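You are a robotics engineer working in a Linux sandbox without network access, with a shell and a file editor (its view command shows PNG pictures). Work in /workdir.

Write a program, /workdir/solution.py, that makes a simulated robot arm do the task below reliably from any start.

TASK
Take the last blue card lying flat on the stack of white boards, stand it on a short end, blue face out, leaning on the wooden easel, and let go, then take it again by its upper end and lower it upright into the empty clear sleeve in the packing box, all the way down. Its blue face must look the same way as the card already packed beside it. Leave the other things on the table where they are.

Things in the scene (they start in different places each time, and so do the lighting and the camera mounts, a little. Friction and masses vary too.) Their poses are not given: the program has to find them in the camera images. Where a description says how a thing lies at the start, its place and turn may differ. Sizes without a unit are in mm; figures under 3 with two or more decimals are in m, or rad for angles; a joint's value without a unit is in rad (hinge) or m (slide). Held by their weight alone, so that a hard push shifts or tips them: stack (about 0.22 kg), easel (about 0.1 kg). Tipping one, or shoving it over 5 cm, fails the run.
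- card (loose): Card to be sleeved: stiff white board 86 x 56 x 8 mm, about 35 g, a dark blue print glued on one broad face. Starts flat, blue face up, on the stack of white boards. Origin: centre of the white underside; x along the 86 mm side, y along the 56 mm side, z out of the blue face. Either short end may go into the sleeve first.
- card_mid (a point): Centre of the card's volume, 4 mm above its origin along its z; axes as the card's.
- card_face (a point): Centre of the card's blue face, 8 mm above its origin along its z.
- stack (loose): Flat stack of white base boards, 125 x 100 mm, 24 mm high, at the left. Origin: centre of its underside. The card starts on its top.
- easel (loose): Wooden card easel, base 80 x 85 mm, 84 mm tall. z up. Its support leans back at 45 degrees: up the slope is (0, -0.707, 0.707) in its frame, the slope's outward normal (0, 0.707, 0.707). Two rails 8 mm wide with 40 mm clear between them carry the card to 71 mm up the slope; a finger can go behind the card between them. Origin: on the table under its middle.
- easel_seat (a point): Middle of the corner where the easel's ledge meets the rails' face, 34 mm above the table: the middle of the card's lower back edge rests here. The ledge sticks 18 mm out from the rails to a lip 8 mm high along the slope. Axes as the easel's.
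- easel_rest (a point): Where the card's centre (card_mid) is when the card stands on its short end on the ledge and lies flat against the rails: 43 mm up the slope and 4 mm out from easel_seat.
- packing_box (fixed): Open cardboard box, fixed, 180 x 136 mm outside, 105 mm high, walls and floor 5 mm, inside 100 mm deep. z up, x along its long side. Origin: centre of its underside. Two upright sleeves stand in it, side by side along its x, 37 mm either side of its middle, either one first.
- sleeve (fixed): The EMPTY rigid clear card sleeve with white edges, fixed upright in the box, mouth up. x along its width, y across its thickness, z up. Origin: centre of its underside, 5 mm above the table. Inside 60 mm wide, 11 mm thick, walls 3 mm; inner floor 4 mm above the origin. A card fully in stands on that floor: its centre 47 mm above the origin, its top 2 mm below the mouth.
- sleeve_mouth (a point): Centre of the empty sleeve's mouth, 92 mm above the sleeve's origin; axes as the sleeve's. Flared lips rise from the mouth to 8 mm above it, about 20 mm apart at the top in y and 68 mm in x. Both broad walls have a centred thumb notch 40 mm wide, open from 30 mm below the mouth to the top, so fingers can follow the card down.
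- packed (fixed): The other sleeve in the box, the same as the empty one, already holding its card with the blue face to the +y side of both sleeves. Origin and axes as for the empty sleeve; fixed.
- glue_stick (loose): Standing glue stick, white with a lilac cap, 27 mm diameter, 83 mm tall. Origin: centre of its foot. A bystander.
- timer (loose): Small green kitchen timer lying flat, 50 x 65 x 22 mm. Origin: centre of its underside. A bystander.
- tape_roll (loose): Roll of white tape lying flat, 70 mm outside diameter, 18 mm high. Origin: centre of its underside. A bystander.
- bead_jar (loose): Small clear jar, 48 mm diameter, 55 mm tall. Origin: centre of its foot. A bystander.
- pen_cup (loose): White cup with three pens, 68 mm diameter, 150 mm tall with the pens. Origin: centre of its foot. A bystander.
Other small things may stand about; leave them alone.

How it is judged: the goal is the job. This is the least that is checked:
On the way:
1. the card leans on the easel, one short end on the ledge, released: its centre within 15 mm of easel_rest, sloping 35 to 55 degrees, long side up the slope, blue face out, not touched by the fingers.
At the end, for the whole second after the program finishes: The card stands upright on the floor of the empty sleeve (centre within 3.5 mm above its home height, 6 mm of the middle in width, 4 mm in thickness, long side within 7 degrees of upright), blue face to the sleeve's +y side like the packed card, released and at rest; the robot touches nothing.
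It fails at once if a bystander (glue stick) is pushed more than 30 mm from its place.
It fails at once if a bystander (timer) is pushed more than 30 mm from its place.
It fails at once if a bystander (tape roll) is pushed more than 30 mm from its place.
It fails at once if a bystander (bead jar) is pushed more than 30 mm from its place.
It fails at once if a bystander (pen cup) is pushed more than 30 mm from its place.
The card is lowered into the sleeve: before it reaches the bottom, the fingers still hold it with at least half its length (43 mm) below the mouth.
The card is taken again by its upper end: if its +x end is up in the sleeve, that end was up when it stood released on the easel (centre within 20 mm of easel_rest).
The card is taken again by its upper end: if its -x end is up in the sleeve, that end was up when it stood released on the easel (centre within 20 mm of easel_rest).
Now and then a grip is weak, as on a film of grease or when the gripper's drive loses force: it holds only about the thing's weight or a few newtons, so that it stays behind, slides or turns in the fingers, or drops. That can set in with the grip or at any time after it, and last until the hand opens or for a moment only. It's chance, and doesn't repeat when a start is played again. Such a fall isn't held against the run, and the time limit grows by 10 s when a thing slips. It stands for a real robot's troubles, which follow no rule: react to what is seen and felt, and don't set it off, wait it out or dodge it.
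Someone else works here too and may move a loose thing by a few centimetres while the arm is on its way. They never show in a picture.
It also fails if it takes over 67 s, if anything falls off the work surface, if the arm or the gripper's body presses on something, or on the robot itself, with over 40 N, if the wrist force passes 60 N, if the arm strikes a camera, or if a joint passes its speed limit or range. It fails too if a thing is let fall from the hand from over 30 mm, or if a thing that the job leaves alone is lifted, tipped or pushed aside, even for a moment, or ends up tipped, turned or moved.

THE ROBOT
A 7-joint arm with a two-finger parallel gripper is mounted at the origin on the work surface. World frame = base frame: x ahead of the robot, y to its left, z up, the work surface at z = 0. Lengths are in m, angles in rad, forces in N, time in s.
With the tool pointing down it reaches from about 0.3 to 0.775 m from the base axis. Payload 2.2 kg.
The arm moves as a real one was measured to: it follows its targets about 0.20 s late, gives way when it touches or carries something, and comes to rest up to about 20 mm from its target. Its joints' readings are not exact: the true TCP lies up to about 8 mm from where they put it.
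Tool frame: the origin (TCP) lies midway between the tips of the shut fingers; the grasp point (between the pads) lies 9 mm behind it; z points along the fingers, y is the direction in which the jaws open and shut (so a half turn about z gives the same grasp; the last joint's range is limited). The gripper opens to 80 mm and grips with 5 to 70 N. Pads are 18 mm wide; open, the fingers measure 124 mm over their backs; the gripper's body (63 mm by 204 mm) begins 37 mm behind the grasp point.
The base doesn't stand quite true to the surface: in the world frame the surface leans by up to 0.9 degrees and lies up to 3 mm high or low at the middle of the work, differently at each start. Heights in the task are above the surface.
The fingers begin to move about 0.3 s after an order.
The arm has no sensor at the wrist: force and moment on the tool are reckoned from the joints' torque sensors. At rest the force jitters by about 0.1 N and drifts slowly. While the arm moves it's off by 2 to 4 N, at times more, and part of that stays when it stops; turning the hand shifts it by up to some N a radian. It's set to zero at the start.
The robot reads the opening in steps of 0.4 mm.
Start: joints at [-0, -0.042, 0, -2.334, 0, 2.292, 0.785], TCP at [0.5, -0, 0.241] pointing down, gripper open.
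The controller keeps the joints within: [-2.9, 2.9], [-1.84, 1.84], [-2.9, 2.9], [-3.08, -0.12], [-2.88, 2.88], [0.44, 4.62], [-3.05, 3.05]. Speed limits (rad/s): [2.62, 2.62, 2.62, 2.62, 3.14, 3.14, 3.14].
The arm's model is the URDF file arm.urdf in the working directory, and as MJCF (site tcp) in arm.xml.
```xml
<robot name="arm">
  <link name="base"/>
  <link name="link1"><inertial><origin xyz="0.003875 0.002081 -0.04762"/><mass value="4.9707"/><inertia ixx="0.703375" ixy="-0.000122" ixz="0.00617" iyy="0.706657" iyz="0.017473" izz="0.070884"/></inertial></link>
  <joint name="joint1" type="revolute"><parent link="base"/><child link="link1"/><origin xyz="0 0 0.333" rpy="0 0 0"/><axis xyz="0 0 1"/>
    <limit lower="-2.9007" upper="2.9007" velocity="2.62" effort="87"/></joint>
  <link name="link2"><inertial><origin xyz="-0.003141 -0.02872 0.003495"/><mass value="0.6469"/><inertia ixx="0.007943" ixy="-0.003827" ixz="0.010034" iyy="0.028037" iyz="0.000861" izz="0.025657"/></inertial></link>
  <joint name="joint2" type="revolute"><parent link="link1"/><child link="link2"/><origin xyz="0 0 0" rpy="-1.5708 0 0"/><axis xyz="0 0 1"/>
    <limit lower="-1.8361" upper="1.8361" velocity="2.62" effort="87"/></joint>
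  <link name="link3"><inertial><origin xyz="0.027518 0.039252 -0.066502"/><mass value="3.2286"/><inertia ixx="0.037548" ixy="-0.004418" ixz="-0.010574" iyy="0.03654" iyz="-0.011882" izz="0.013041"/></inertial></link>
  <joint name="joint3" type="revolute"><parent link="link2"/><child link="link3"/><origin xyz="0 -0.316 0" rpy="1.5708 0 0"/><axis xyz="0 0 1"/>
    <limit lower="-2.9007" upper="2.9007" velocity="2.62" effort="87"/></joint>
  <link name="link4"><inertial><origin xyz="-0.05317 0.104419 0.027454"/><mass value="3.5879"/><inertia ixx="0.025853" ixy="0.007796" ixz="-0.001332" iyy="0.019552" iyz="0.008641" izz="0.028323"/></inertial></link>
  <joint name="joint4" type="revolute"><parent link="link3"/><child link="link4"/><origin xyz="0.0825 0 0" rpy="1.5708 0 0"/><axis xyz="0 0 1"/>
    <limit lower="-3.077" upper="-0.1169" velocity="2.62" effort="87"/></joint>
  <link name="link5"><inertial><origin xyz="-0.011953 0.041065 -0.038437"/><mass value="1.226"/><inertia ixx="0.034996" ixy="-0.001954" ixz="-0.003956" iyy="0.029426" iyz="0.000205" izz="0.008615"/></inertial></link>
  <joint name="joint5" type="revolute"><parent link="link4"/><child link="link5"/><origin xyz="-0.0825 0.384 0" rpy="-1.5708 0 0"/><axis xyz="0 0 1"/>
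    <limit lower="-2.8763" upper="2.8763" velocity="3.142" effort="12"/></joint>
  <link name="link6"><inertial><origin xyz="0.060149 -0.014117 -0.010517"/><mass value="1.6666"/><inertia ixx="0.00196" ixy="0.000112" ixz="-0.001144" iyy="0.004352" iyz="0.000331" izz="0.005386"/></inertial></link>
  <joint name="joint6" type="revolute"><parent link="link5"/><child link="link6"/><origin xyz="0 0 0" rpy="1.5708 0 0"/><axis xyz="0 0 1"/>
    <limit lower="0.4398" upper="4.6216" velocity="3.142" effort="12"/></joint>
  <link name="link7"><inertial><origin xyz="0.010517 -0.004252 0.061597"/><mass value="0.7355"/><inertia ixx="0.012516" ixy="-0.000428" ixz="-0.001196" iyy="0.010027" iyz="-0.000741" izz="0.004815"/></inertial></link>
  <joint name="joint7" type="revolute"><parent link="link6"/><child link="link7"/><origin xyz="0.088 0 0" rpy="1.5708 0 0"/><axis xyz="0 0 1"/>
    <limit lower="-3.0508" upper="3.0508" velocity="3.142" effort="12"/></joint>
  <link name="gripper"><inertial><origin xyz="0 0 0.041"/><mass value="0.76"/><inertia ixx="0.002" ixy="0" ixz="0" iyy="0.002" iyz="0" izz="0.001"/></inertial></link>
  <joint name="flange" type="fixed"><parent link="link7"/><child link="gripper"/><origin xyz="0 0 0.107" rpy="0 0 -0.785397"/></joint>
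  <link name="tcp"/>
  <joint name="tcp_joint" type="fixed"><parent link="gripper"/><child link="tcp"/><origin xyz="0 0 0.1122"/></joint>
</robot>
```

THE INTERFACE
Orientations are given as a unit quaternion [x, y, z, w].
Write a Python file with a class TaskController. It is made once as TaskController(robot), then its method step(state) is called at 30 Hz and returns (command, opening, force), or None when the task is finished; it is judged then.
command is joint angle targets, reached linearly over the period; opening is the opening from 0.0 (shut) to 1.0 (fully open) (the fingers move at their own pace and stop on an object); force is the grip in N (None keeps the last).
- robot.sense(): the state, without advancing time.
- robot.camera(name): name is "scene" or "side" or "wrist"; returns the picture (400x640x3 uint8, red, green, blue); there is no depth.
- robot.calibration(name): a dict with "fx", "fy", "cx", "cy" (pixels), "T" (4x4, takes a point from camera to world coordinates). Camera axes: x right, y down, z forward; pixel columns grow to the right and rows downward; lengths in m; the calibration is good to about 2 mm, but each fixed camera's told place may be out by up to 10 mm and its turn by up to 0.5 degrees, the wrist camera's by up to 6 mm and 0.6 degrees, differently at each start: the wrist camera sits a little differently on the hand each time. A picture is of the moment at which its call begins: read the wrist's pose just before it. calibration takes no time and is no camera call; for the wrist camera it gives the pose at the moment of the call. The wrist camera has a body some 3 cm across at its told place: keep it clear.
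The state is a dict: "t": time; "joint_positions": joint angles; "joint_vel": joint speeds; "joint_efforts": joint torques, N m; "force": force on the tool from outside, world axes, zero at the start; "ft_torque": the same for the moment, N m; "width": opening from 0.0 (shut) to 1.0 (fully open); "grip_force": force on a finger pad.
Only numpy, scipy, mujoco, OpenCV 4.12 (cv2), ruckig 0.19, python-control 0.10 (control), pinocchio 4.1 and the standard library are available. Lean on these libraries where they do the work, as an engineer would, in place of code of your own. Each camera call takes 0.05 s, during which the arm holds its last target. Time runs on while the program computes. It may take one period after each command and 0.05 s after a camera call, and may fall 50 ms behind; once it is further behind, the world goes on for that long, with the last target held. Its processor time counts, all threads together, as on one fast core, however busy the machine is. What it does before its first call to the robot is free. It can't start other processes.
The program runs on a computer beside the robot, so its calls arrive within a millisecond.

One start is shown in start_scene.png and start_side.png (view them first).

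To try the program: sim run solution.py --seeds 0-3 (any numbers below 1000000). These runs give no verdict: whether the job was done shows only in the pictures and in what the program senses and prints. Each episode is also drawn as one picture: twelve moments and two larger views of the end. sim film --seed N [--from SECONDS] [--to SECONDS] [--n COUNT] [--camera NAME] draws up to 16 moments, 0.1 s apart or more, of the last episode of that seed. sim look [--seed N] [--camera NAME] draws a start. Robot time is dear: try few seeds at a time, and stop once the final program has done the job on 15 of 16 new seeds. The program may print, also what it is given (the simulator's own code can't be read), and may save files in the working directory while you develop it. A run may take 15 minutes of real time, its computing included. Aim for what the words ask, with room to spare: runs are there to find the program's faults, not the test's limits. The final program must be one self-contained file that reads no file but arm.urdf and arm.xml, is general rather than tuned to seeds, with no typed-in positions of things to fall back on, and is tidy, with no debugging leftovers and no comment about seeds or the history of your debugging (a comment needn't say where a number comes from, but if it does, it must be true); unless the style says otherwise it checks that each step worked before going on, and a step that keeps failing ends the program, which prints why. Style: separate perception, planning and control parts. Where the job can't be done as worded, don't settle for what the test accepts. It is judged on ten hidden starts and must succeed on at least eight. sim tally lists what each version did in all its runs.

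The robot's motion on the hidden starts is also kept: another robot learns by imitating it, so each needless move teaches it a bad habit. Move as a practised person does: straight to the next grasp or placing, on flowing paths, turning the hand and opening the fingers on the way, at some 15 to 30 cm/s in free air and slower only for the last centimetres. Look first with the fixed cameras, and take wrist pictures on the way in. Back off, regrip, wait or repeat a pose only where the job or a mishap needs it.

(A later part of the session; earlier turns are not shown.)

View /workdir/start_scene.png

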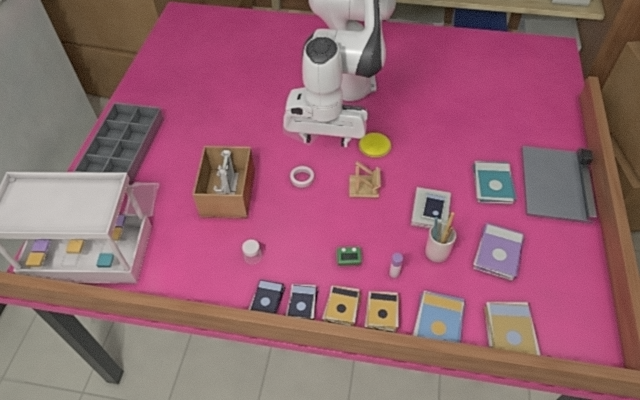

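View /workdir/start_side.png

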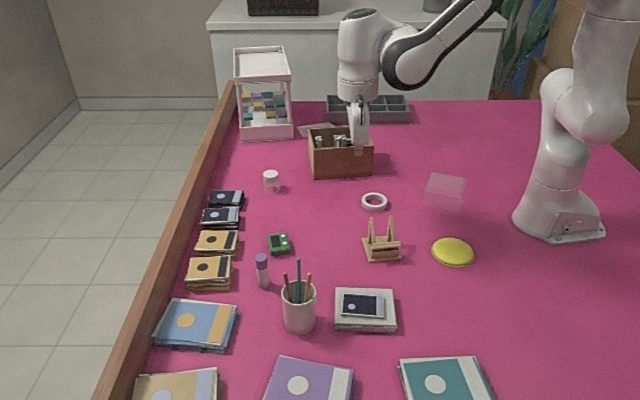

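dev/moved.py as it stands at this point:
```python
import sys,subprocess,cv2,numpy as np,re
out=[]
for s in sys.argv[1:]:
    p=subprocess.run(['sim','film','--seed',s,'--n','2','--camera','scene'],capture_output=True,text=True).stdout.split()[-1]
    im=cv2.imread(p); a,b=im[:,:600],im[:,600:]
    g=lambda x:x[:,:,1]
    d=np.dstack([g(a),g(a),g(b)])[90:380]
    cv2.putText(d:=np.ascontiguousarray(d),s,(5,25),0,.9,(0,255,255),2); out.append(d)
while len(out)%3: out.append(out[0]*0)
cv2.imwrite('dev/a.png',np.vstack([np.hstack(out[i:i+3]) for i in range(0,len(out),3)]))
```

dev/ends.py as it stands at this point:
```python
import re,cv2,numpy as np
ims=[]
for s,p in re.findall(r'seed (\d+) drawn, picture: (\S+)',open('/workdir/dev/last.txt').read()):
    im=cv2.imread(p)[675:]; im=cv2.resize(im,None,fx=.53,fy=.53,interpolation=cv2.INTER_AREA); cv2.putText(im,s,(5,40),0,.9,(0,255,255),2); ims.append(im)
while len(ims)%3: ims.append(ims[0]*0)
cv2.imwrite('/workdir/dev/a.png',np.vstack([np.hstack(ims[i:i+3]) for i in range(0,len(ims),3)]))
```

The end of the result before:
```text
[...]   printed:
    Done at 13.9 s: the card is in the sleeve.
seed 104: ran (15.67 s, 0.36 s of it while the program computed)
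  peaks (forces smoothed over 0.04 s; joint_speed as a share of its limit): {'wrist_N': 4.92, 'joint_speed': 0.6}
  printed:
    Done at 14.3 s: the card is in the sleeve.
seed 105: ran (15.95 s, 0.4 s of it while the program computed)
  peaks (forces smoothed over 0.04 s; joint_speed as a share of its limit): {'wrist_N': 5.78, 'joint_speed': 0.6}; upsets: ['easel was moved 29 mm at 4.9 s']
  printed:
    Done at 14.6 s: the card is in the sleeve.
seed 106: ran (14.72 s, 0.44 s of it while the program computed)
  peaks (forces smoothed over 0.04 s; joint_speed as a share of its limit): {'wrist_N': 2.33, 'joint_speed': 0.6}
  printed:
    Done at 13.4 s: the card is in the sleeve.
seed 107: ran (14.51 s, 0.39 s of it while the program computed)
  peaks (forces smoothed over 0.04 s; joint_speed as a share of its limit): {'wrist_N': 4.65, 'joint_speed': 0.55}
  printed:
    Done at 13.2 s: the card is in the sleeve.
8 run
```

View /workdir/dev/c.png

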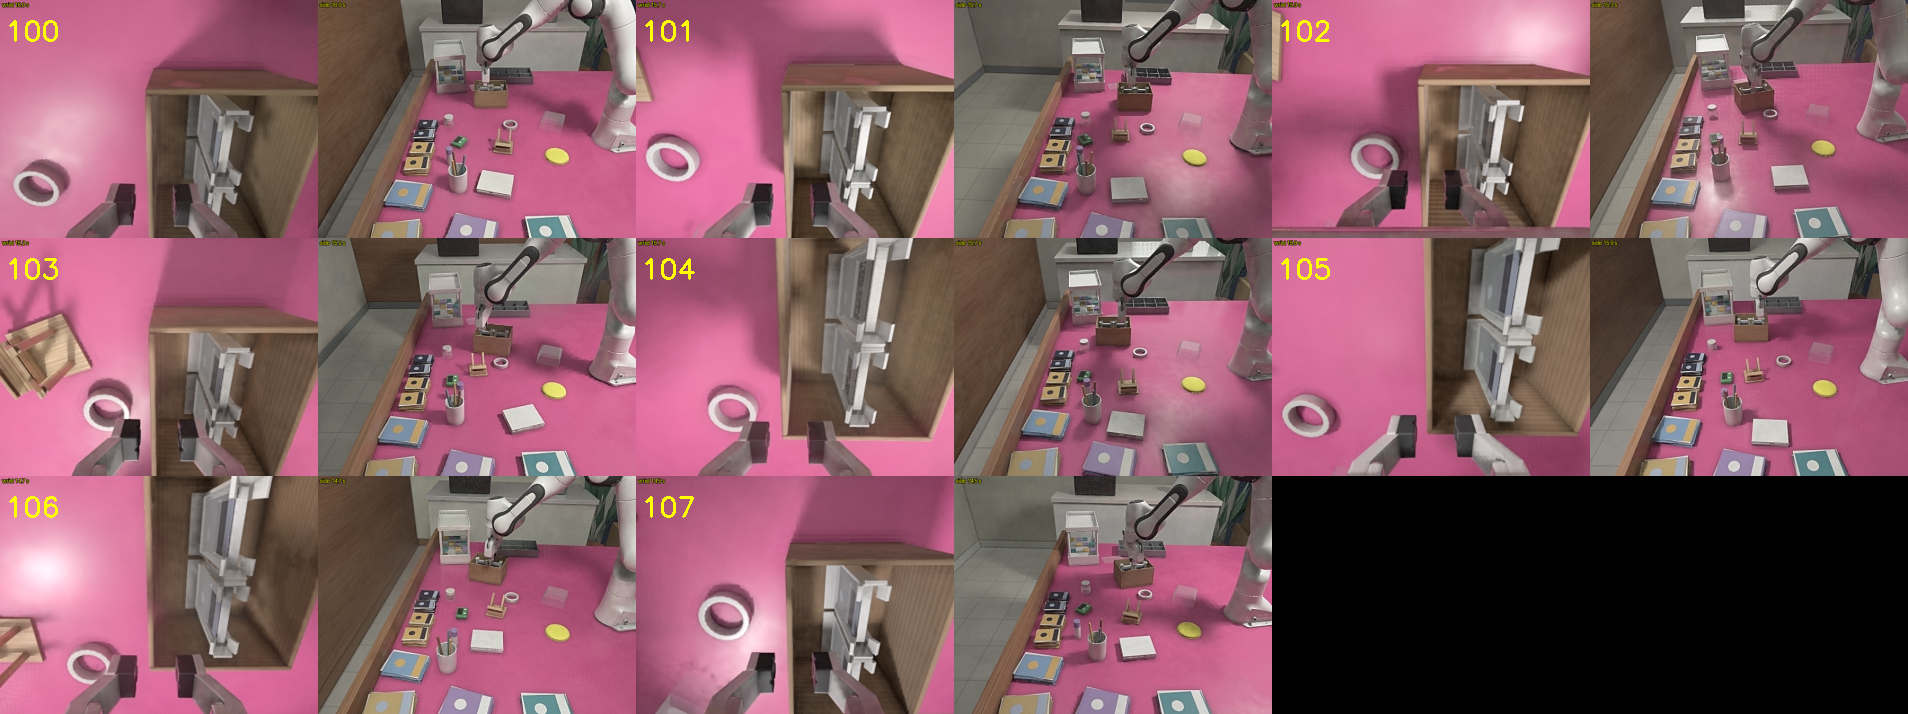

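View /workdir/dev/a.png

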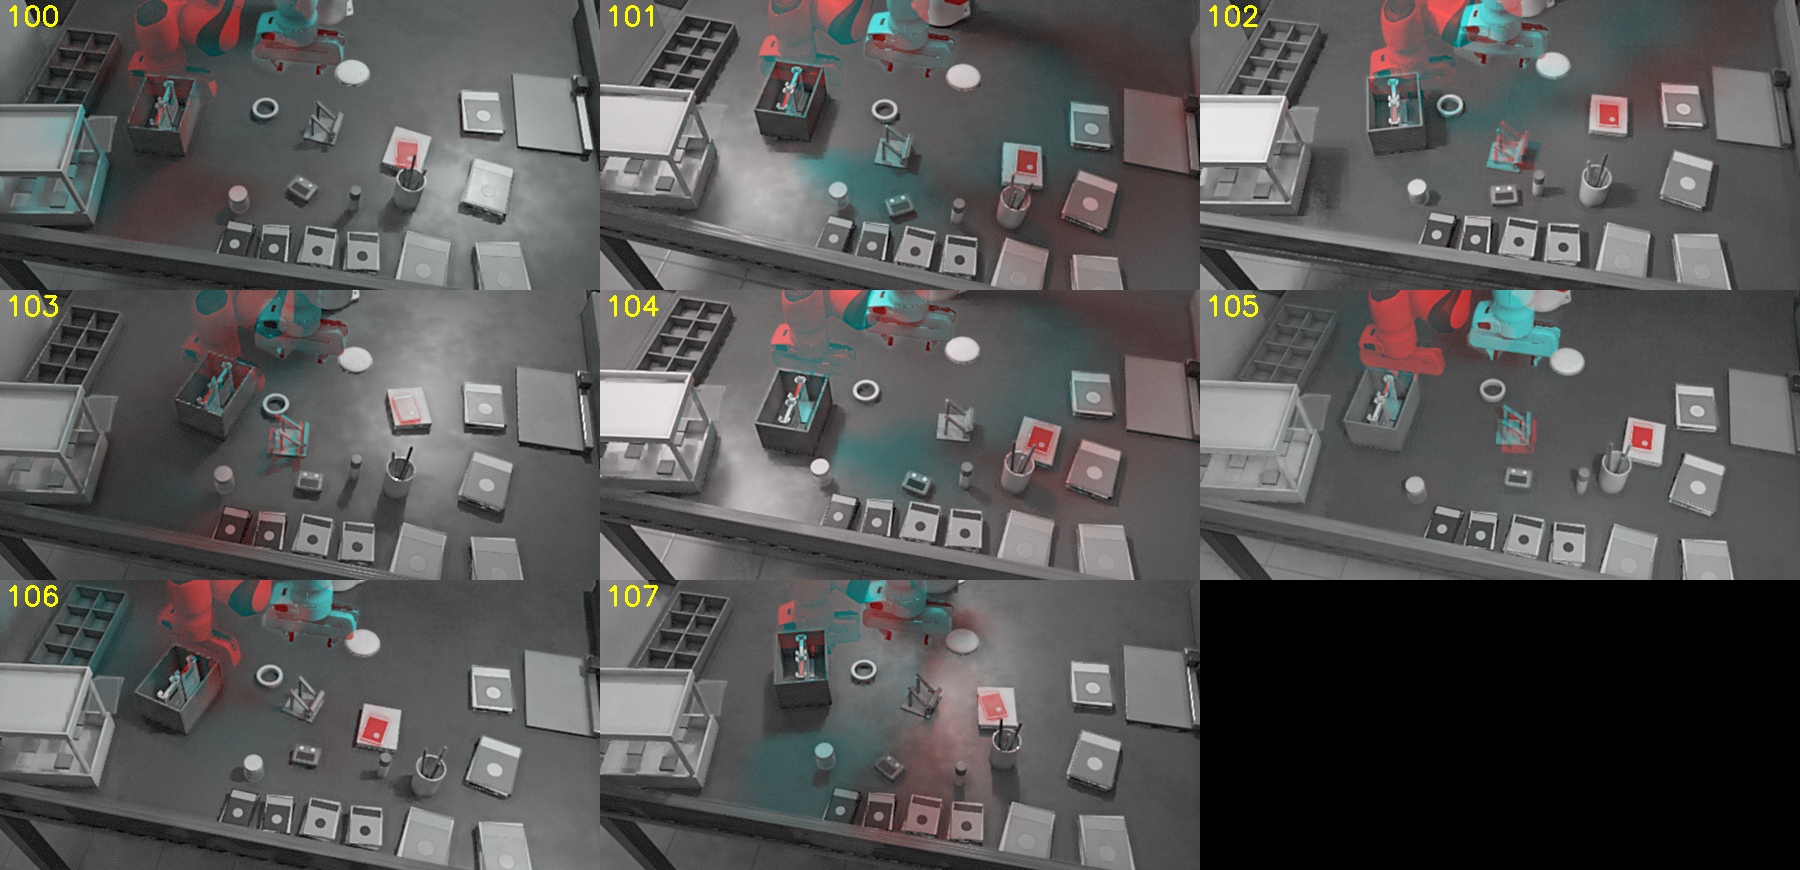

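```bash
cd /workdir && sim run solution.py --seeds 108-115 | tee dev/last.txt | grep -v drawn; python - <<'E'
import re,cv2,numpy as np
ims=[]
for s,p in re.findall(r'seed (\d+) drawn, picture: (\S+)',open('/workdir/dev/last.txt').read()):
    im=cv2.imread(p)[675:,150:600].copy(); cv2.putText(im,s,(5,40),0,.9,(0,255,255),2); ims.append(im)
cv2.imwrite('dev/c.png',np.vstack([np.hstack(ims[i:i+4]) for i in (0,4)]))
E
python dev/moved.py $(seq 108 115); sim tally | tail -12
```

View /workdir/dev/c.png

View /workdir/dev/a.png

```text
seed 108: ran (17.57 s, 0.38 s of it while the program computed)
  peaks (forces smoothed over 0.04 s; joint_speed as a share of its limit): {'wrist_N': 2.6, 'joint_speed': 0.6}; upsets: ['easel was moved 27 mm at 0.9 s']
  printed:
    Done at 16.2 s: the card is in the sleeve.
seed 109: ran (20.37 s, 0.74 s of it while the program computed)
  peaks (forces smoothed over 0.04 s; joint_speed as a share of its limit): {'wrist_N': 2.56, 'joint_speed': 0.6}
  printed:
    At 3.9 s: the card slipped from the fingers.
    Done at 19.0 s: the card is in the sleeve.
seed 110: ran (15.41 s, 0.41 s of it while the program computed)
  peaks (forces smoothed over 0.04 s; joint_speed as a share of its limit): {'wrist_N': 2.29, 'joint_speed': 0.6}
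  printed:
    Done at 14.1 s: the card is in the sleeve.
seed 111: ran (14.32 s, 0.38 s of it while the program computed)
  peaks (forces smoothed over 0.04 s; joint_speed as a share of its limit): {'wrist_N': 4.28, 'joint_speed': 0.56}
  printed:
    Done at 13.0 s: the card is in the sleeve.
seed 112: ran (16.48 s, 0.33 s of it while the program computed)
  peaks (forces smoothed over 0.04 s; joint_speed as a share of its limit): {'wrist_N': 10.99, 'joint_speed': 0.6}
  printed:
    Done at 15.1 s: the card is in the sleeve.
seed 113: ran (15.74 s, 0.57 s of it while the program computed)
  peaks (forces smoothed over 0.04 s; joint_speed as a share of its limit): {'wrist_N': 5.76, 'joint_speed': 0.6}
  printed:
    Done at 14.4 s: the card is in the sleeve.
seed 114: ran (15.37 s, 0.35 s of it while the program computed)
  peaks (forces smoothed over 0.04 s; joint_speed as a share of its limit): {'wrist_N': 2.3, 'joint_speed': 0.6}
  printed:
    Done at 14.0 s: the card is in the sleeve.
seed 115: ran (15.51 s, 0.38 s of it while the program computed)
  peaks (forces smoothed over 0.04 s; joint_speed as a share of its limit): {'wrist_N': 5.17, 'joint_speed': 0.59}
  printed:
    Done at 14.2 s: the card is in the sleeve.
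8 run
version 2, dev/survey.py: 8 runs, on seeds 0-7; peak wrist force 1 N, highest fall 0 mm, largest shift of a thing to be left alone 0 mm
version 3, dev/grab.py: 24 runs, on seeds 8-31; peak wrist force 0 N, highest fall 0 mm, largest shift of a thing to be left alone 0 mm
version 4, dev/logged.py: 1 runs, on seeds 0; peak wrist force 5 N, highest fall 2 mm, largest shift of a thing to be left alone 0 mm
version 5, dev/logged.py: 6 runs, on seeds 1-6; peak wrist force 27 N, highest fall 0 mm, largest shift of a thing to be left alone 0 mm
version 6, dev/logged.py: 12 runs, on seeds 7-18; peak wrist force 8 N, highest fall 3 mm, largest shift of a thing to be left alone 12 mm
version 7, dev/logged.py: 12 runs, on seeds 19-30; peak wrist force 7 N, highest fall 2 mm, largest shift of a thing to be left alone 8 mm
version 8, dev/logged.py: 8 runs, on seeds 40-47; peak wrist force 13 N, highest fall 88 mm, largest shift of a thing to be left alone 12 mm
version 9, dev/logged.py: 3 runs, on seeds 41,45-46; peak wrist force 6 N, highest fall 89 mm, largest shift of a thing to be left alone 0 mm
version 10, dev/logged.py: 1 runs, on seeds 45; peak wrist force 6 N, highest fall 98 mm, largest shift of a thing to be left alone 0 mm
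version 11, dev/logged.py: 4 runs, on seeds 45,51-53; peak wrist force 6 N, highest fall 80 mm, largest shift of a thing to be left alone 3 mm
version 12, dev/logged.py: 1 runs, on seeds 50; peak wrist force 3 N, highest fall 0 mm, largest shift of a thing to be left alone 0 mm
version 13, solution.py as it stands: 16 runs, on seeds 100-115; peak wrist force 11 N, highest fall 4 mm, largest shift of a thing to be left alone 0 mm
```

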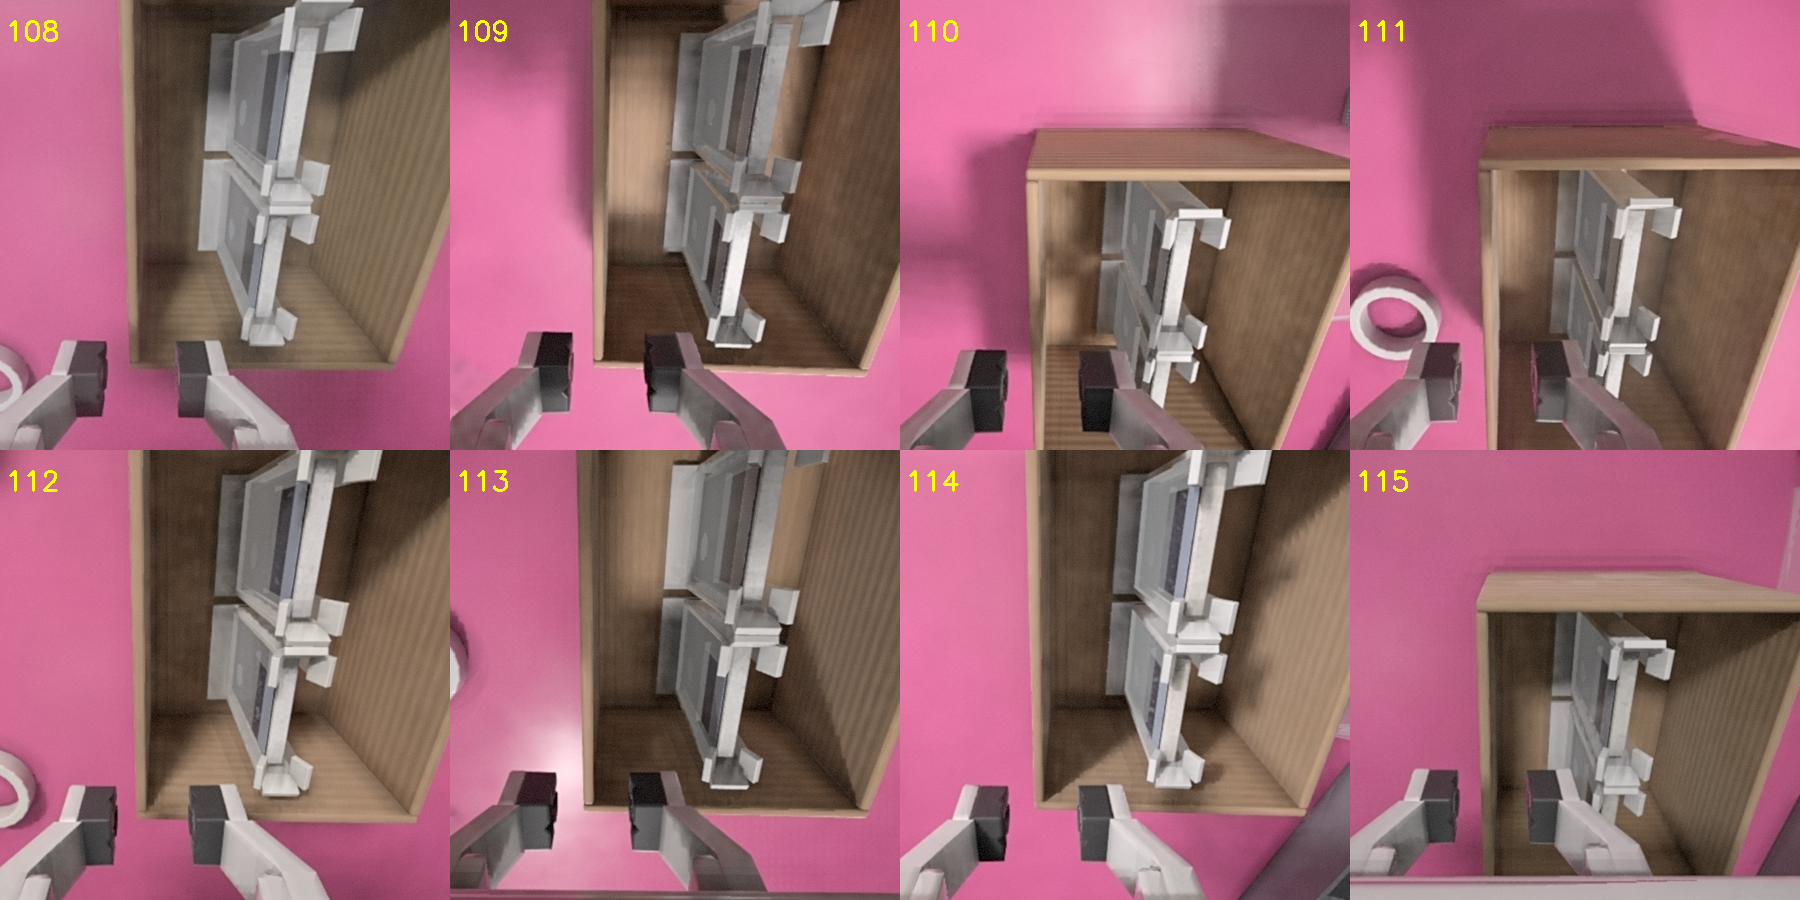

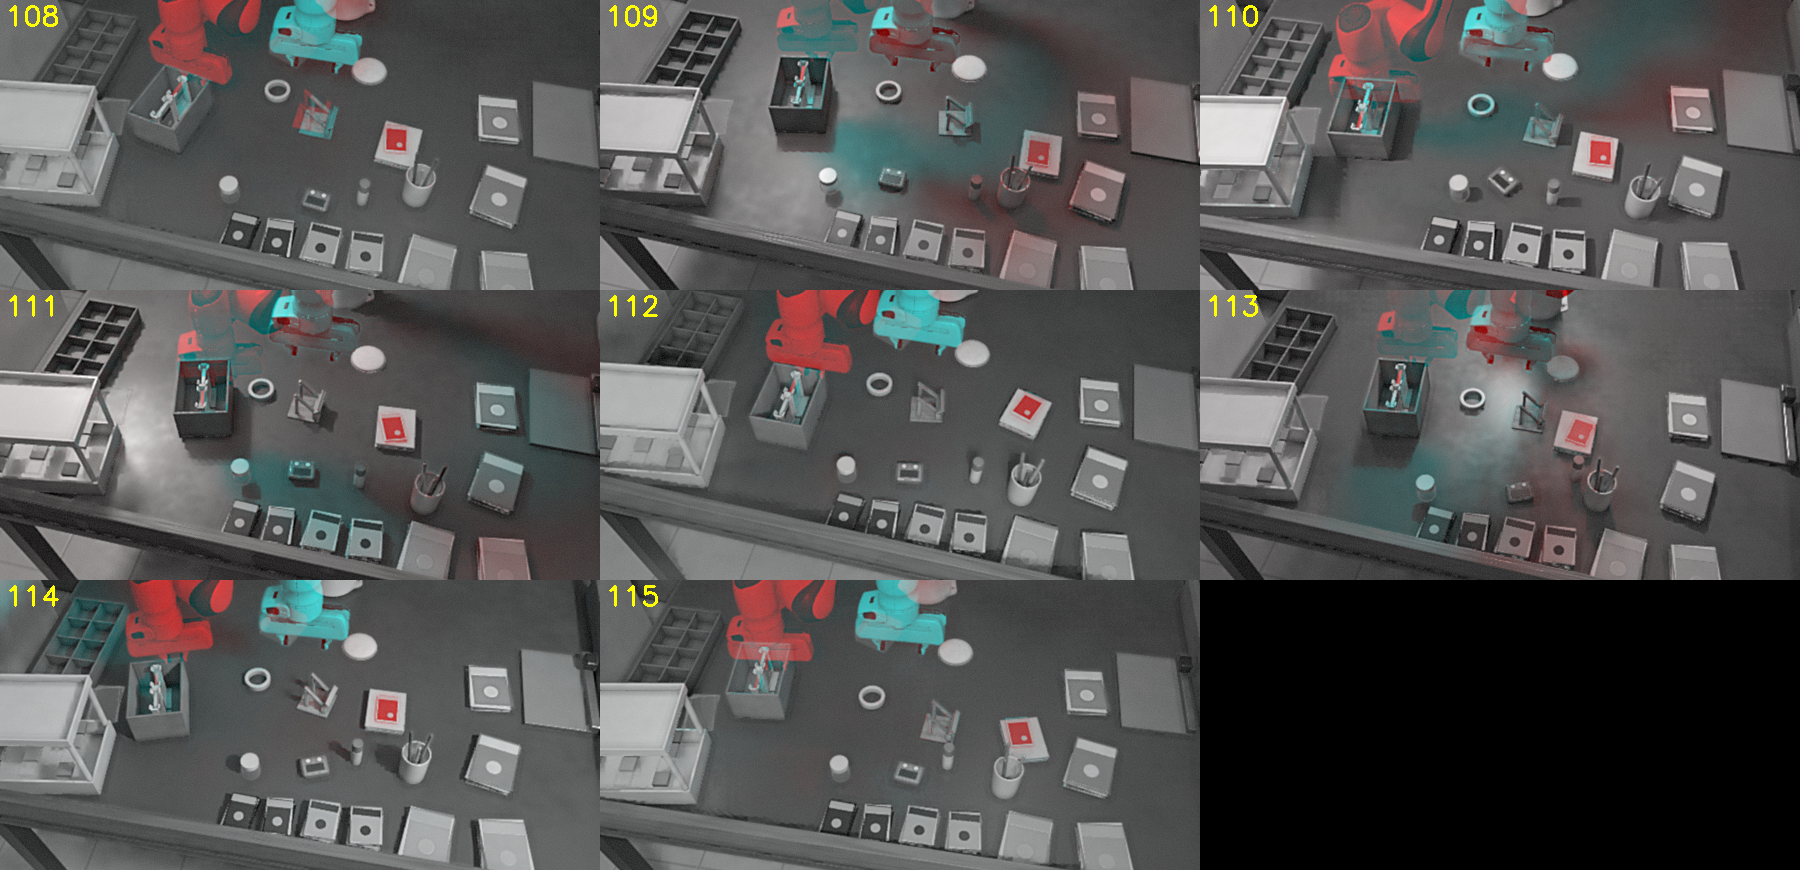

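```bash
cd /workdir && cat > dev/fin.py <<'E'
import subprocess,cv2,numpy as np
def film(s,a,b,n,cam): return cv2.imread(subprocess.run(['sim','film','--seed',str(s),'--from',str(a),'--to',str(b),'--n',str(n),'--camera',cam],capture_output=True,text=True).stdout.split()[-1])
end=dict(zip(range(100,116),(14.6,14.4,13.9,13.9,14.3,14.6,13.4,13.2,14.6,19,14.1,13,14.6,14.4,14,14.2)))
o=[]
for s,t in end.items():
    im=cv2.resize(film(s,t-6.4,t-6.0,2,'wrist')[:,:600],None,fx=.7,fy=.7); cv2.putText(im,str(s),(5,50),0,.9,(0,255,255),2); o.append(im)
cv2.imwrite('dev/a.png',np.vstack([np.hstack(o[i:i+4]) for i in range(0,16,4)]))
cv2.imwrite('dev/b.png',np.vstack([film(109,2.9,4.3,8,'wrist'),film(112,10.5,14.5,8,'wrist'),film(108,6,13,8,'wrist')]))
E
python dev/fin.py
```

View /workdir/dev/a.png

View /workdir/dev/b.png

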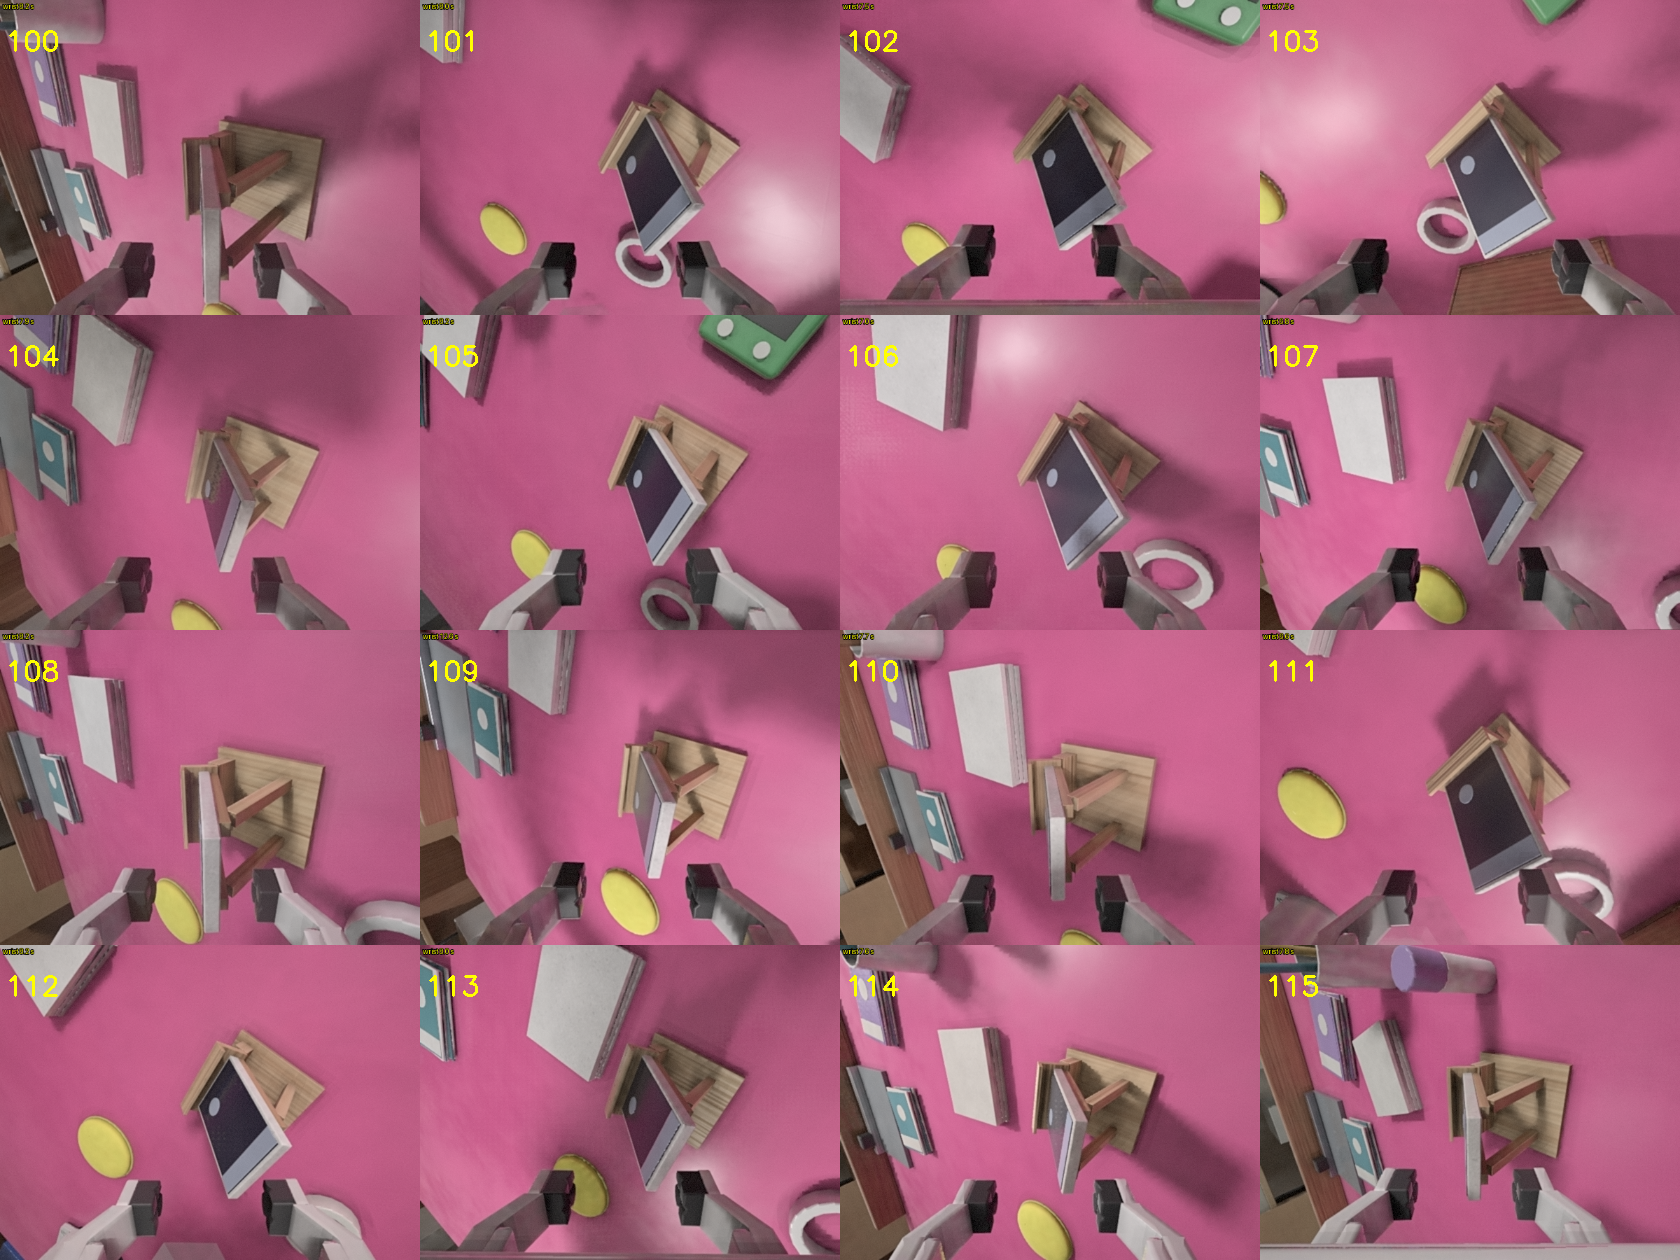

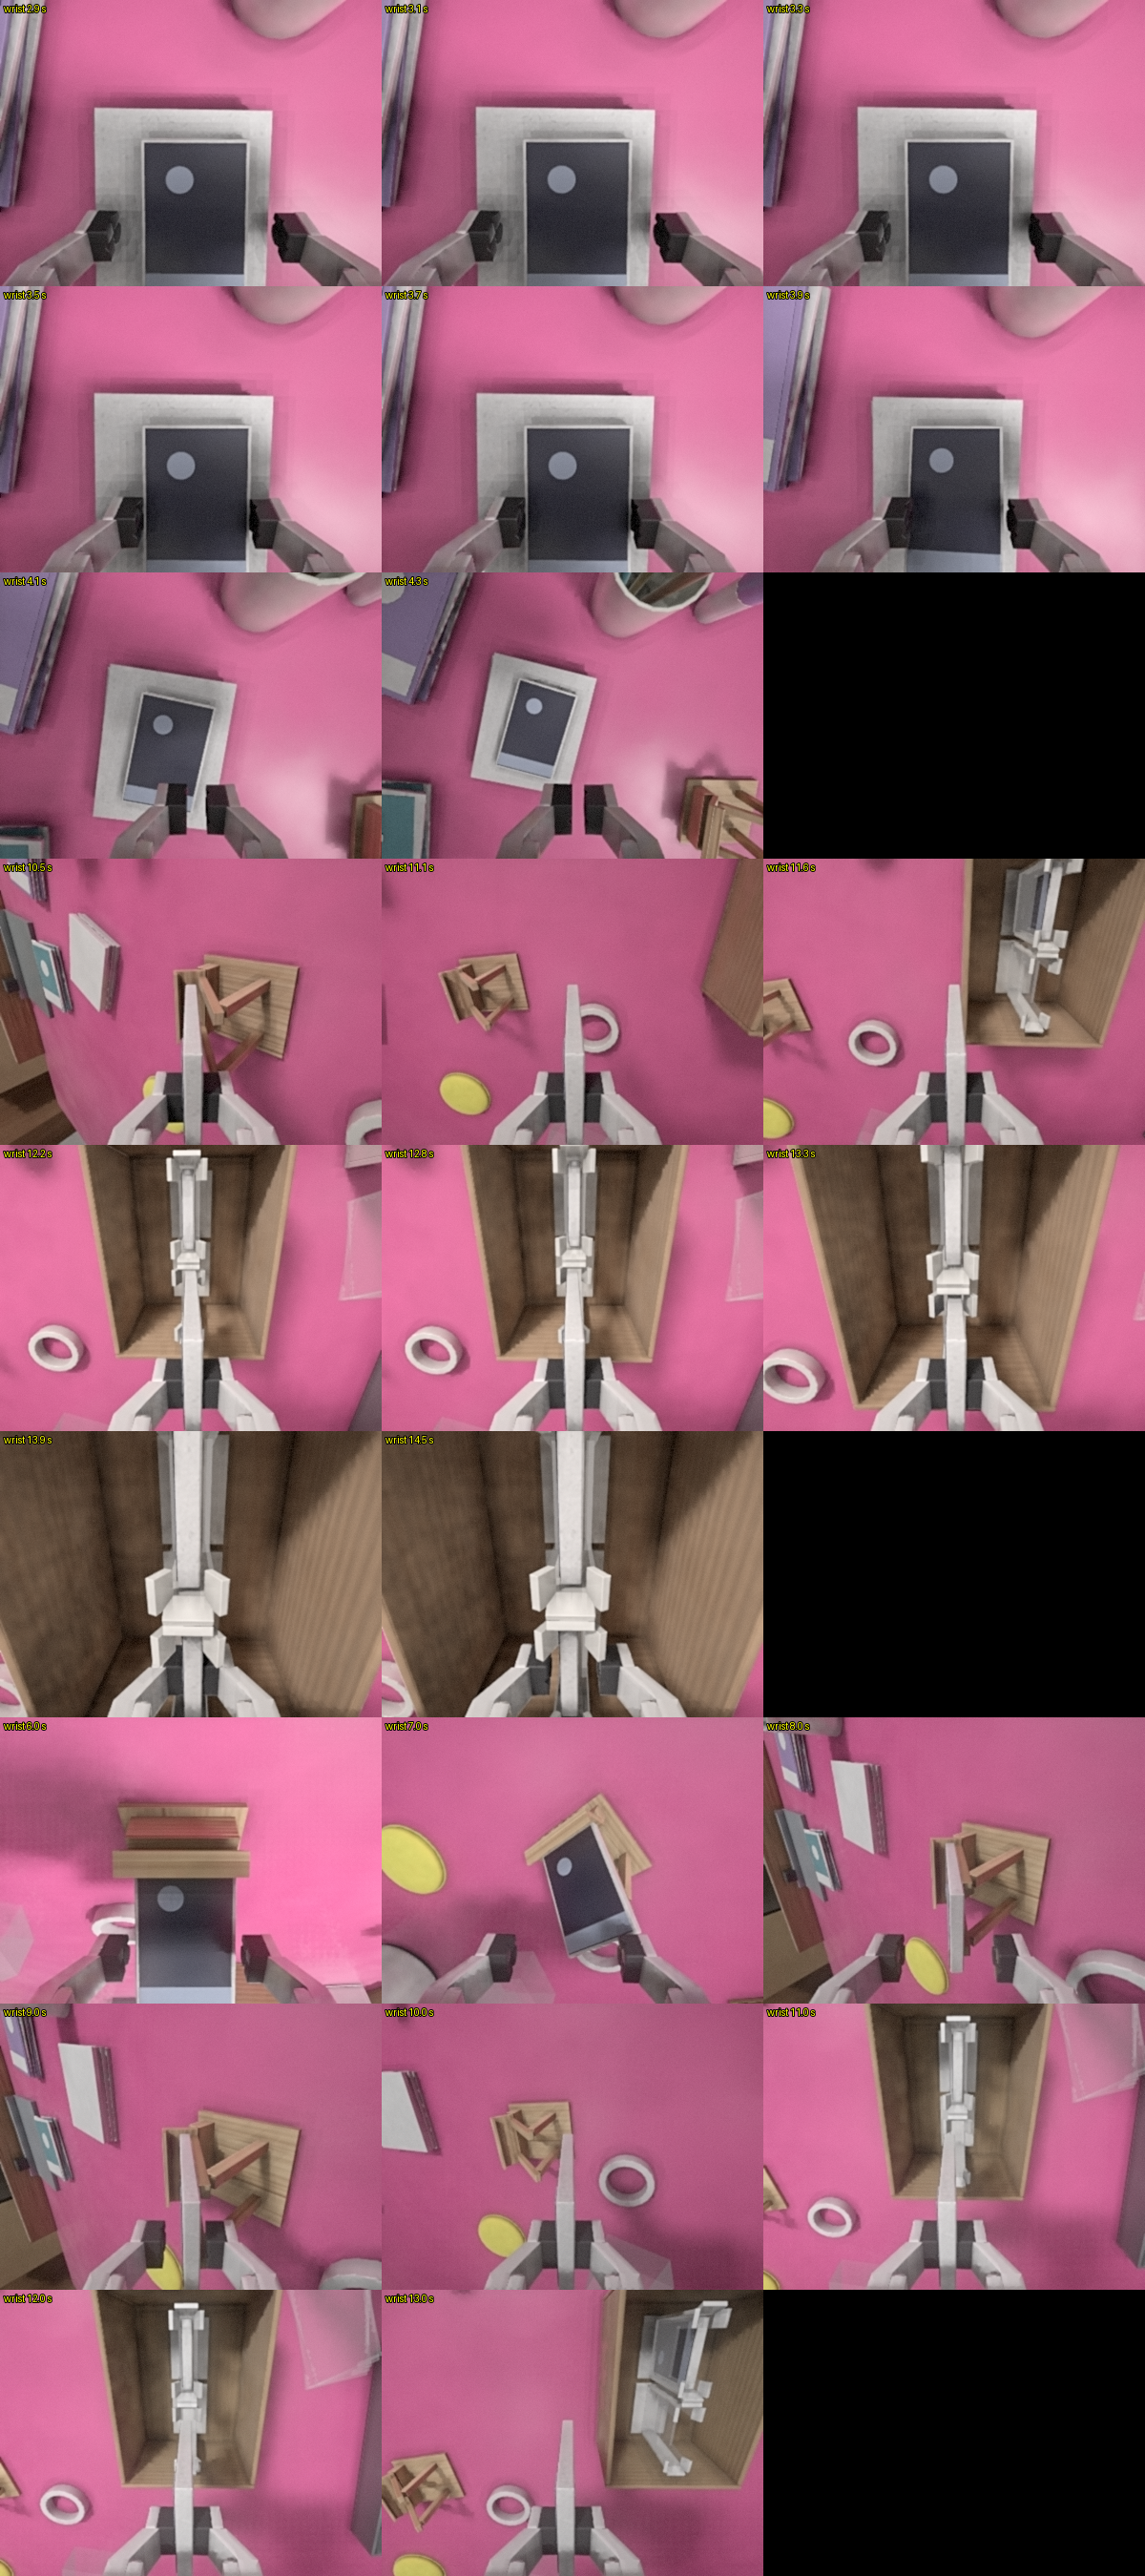

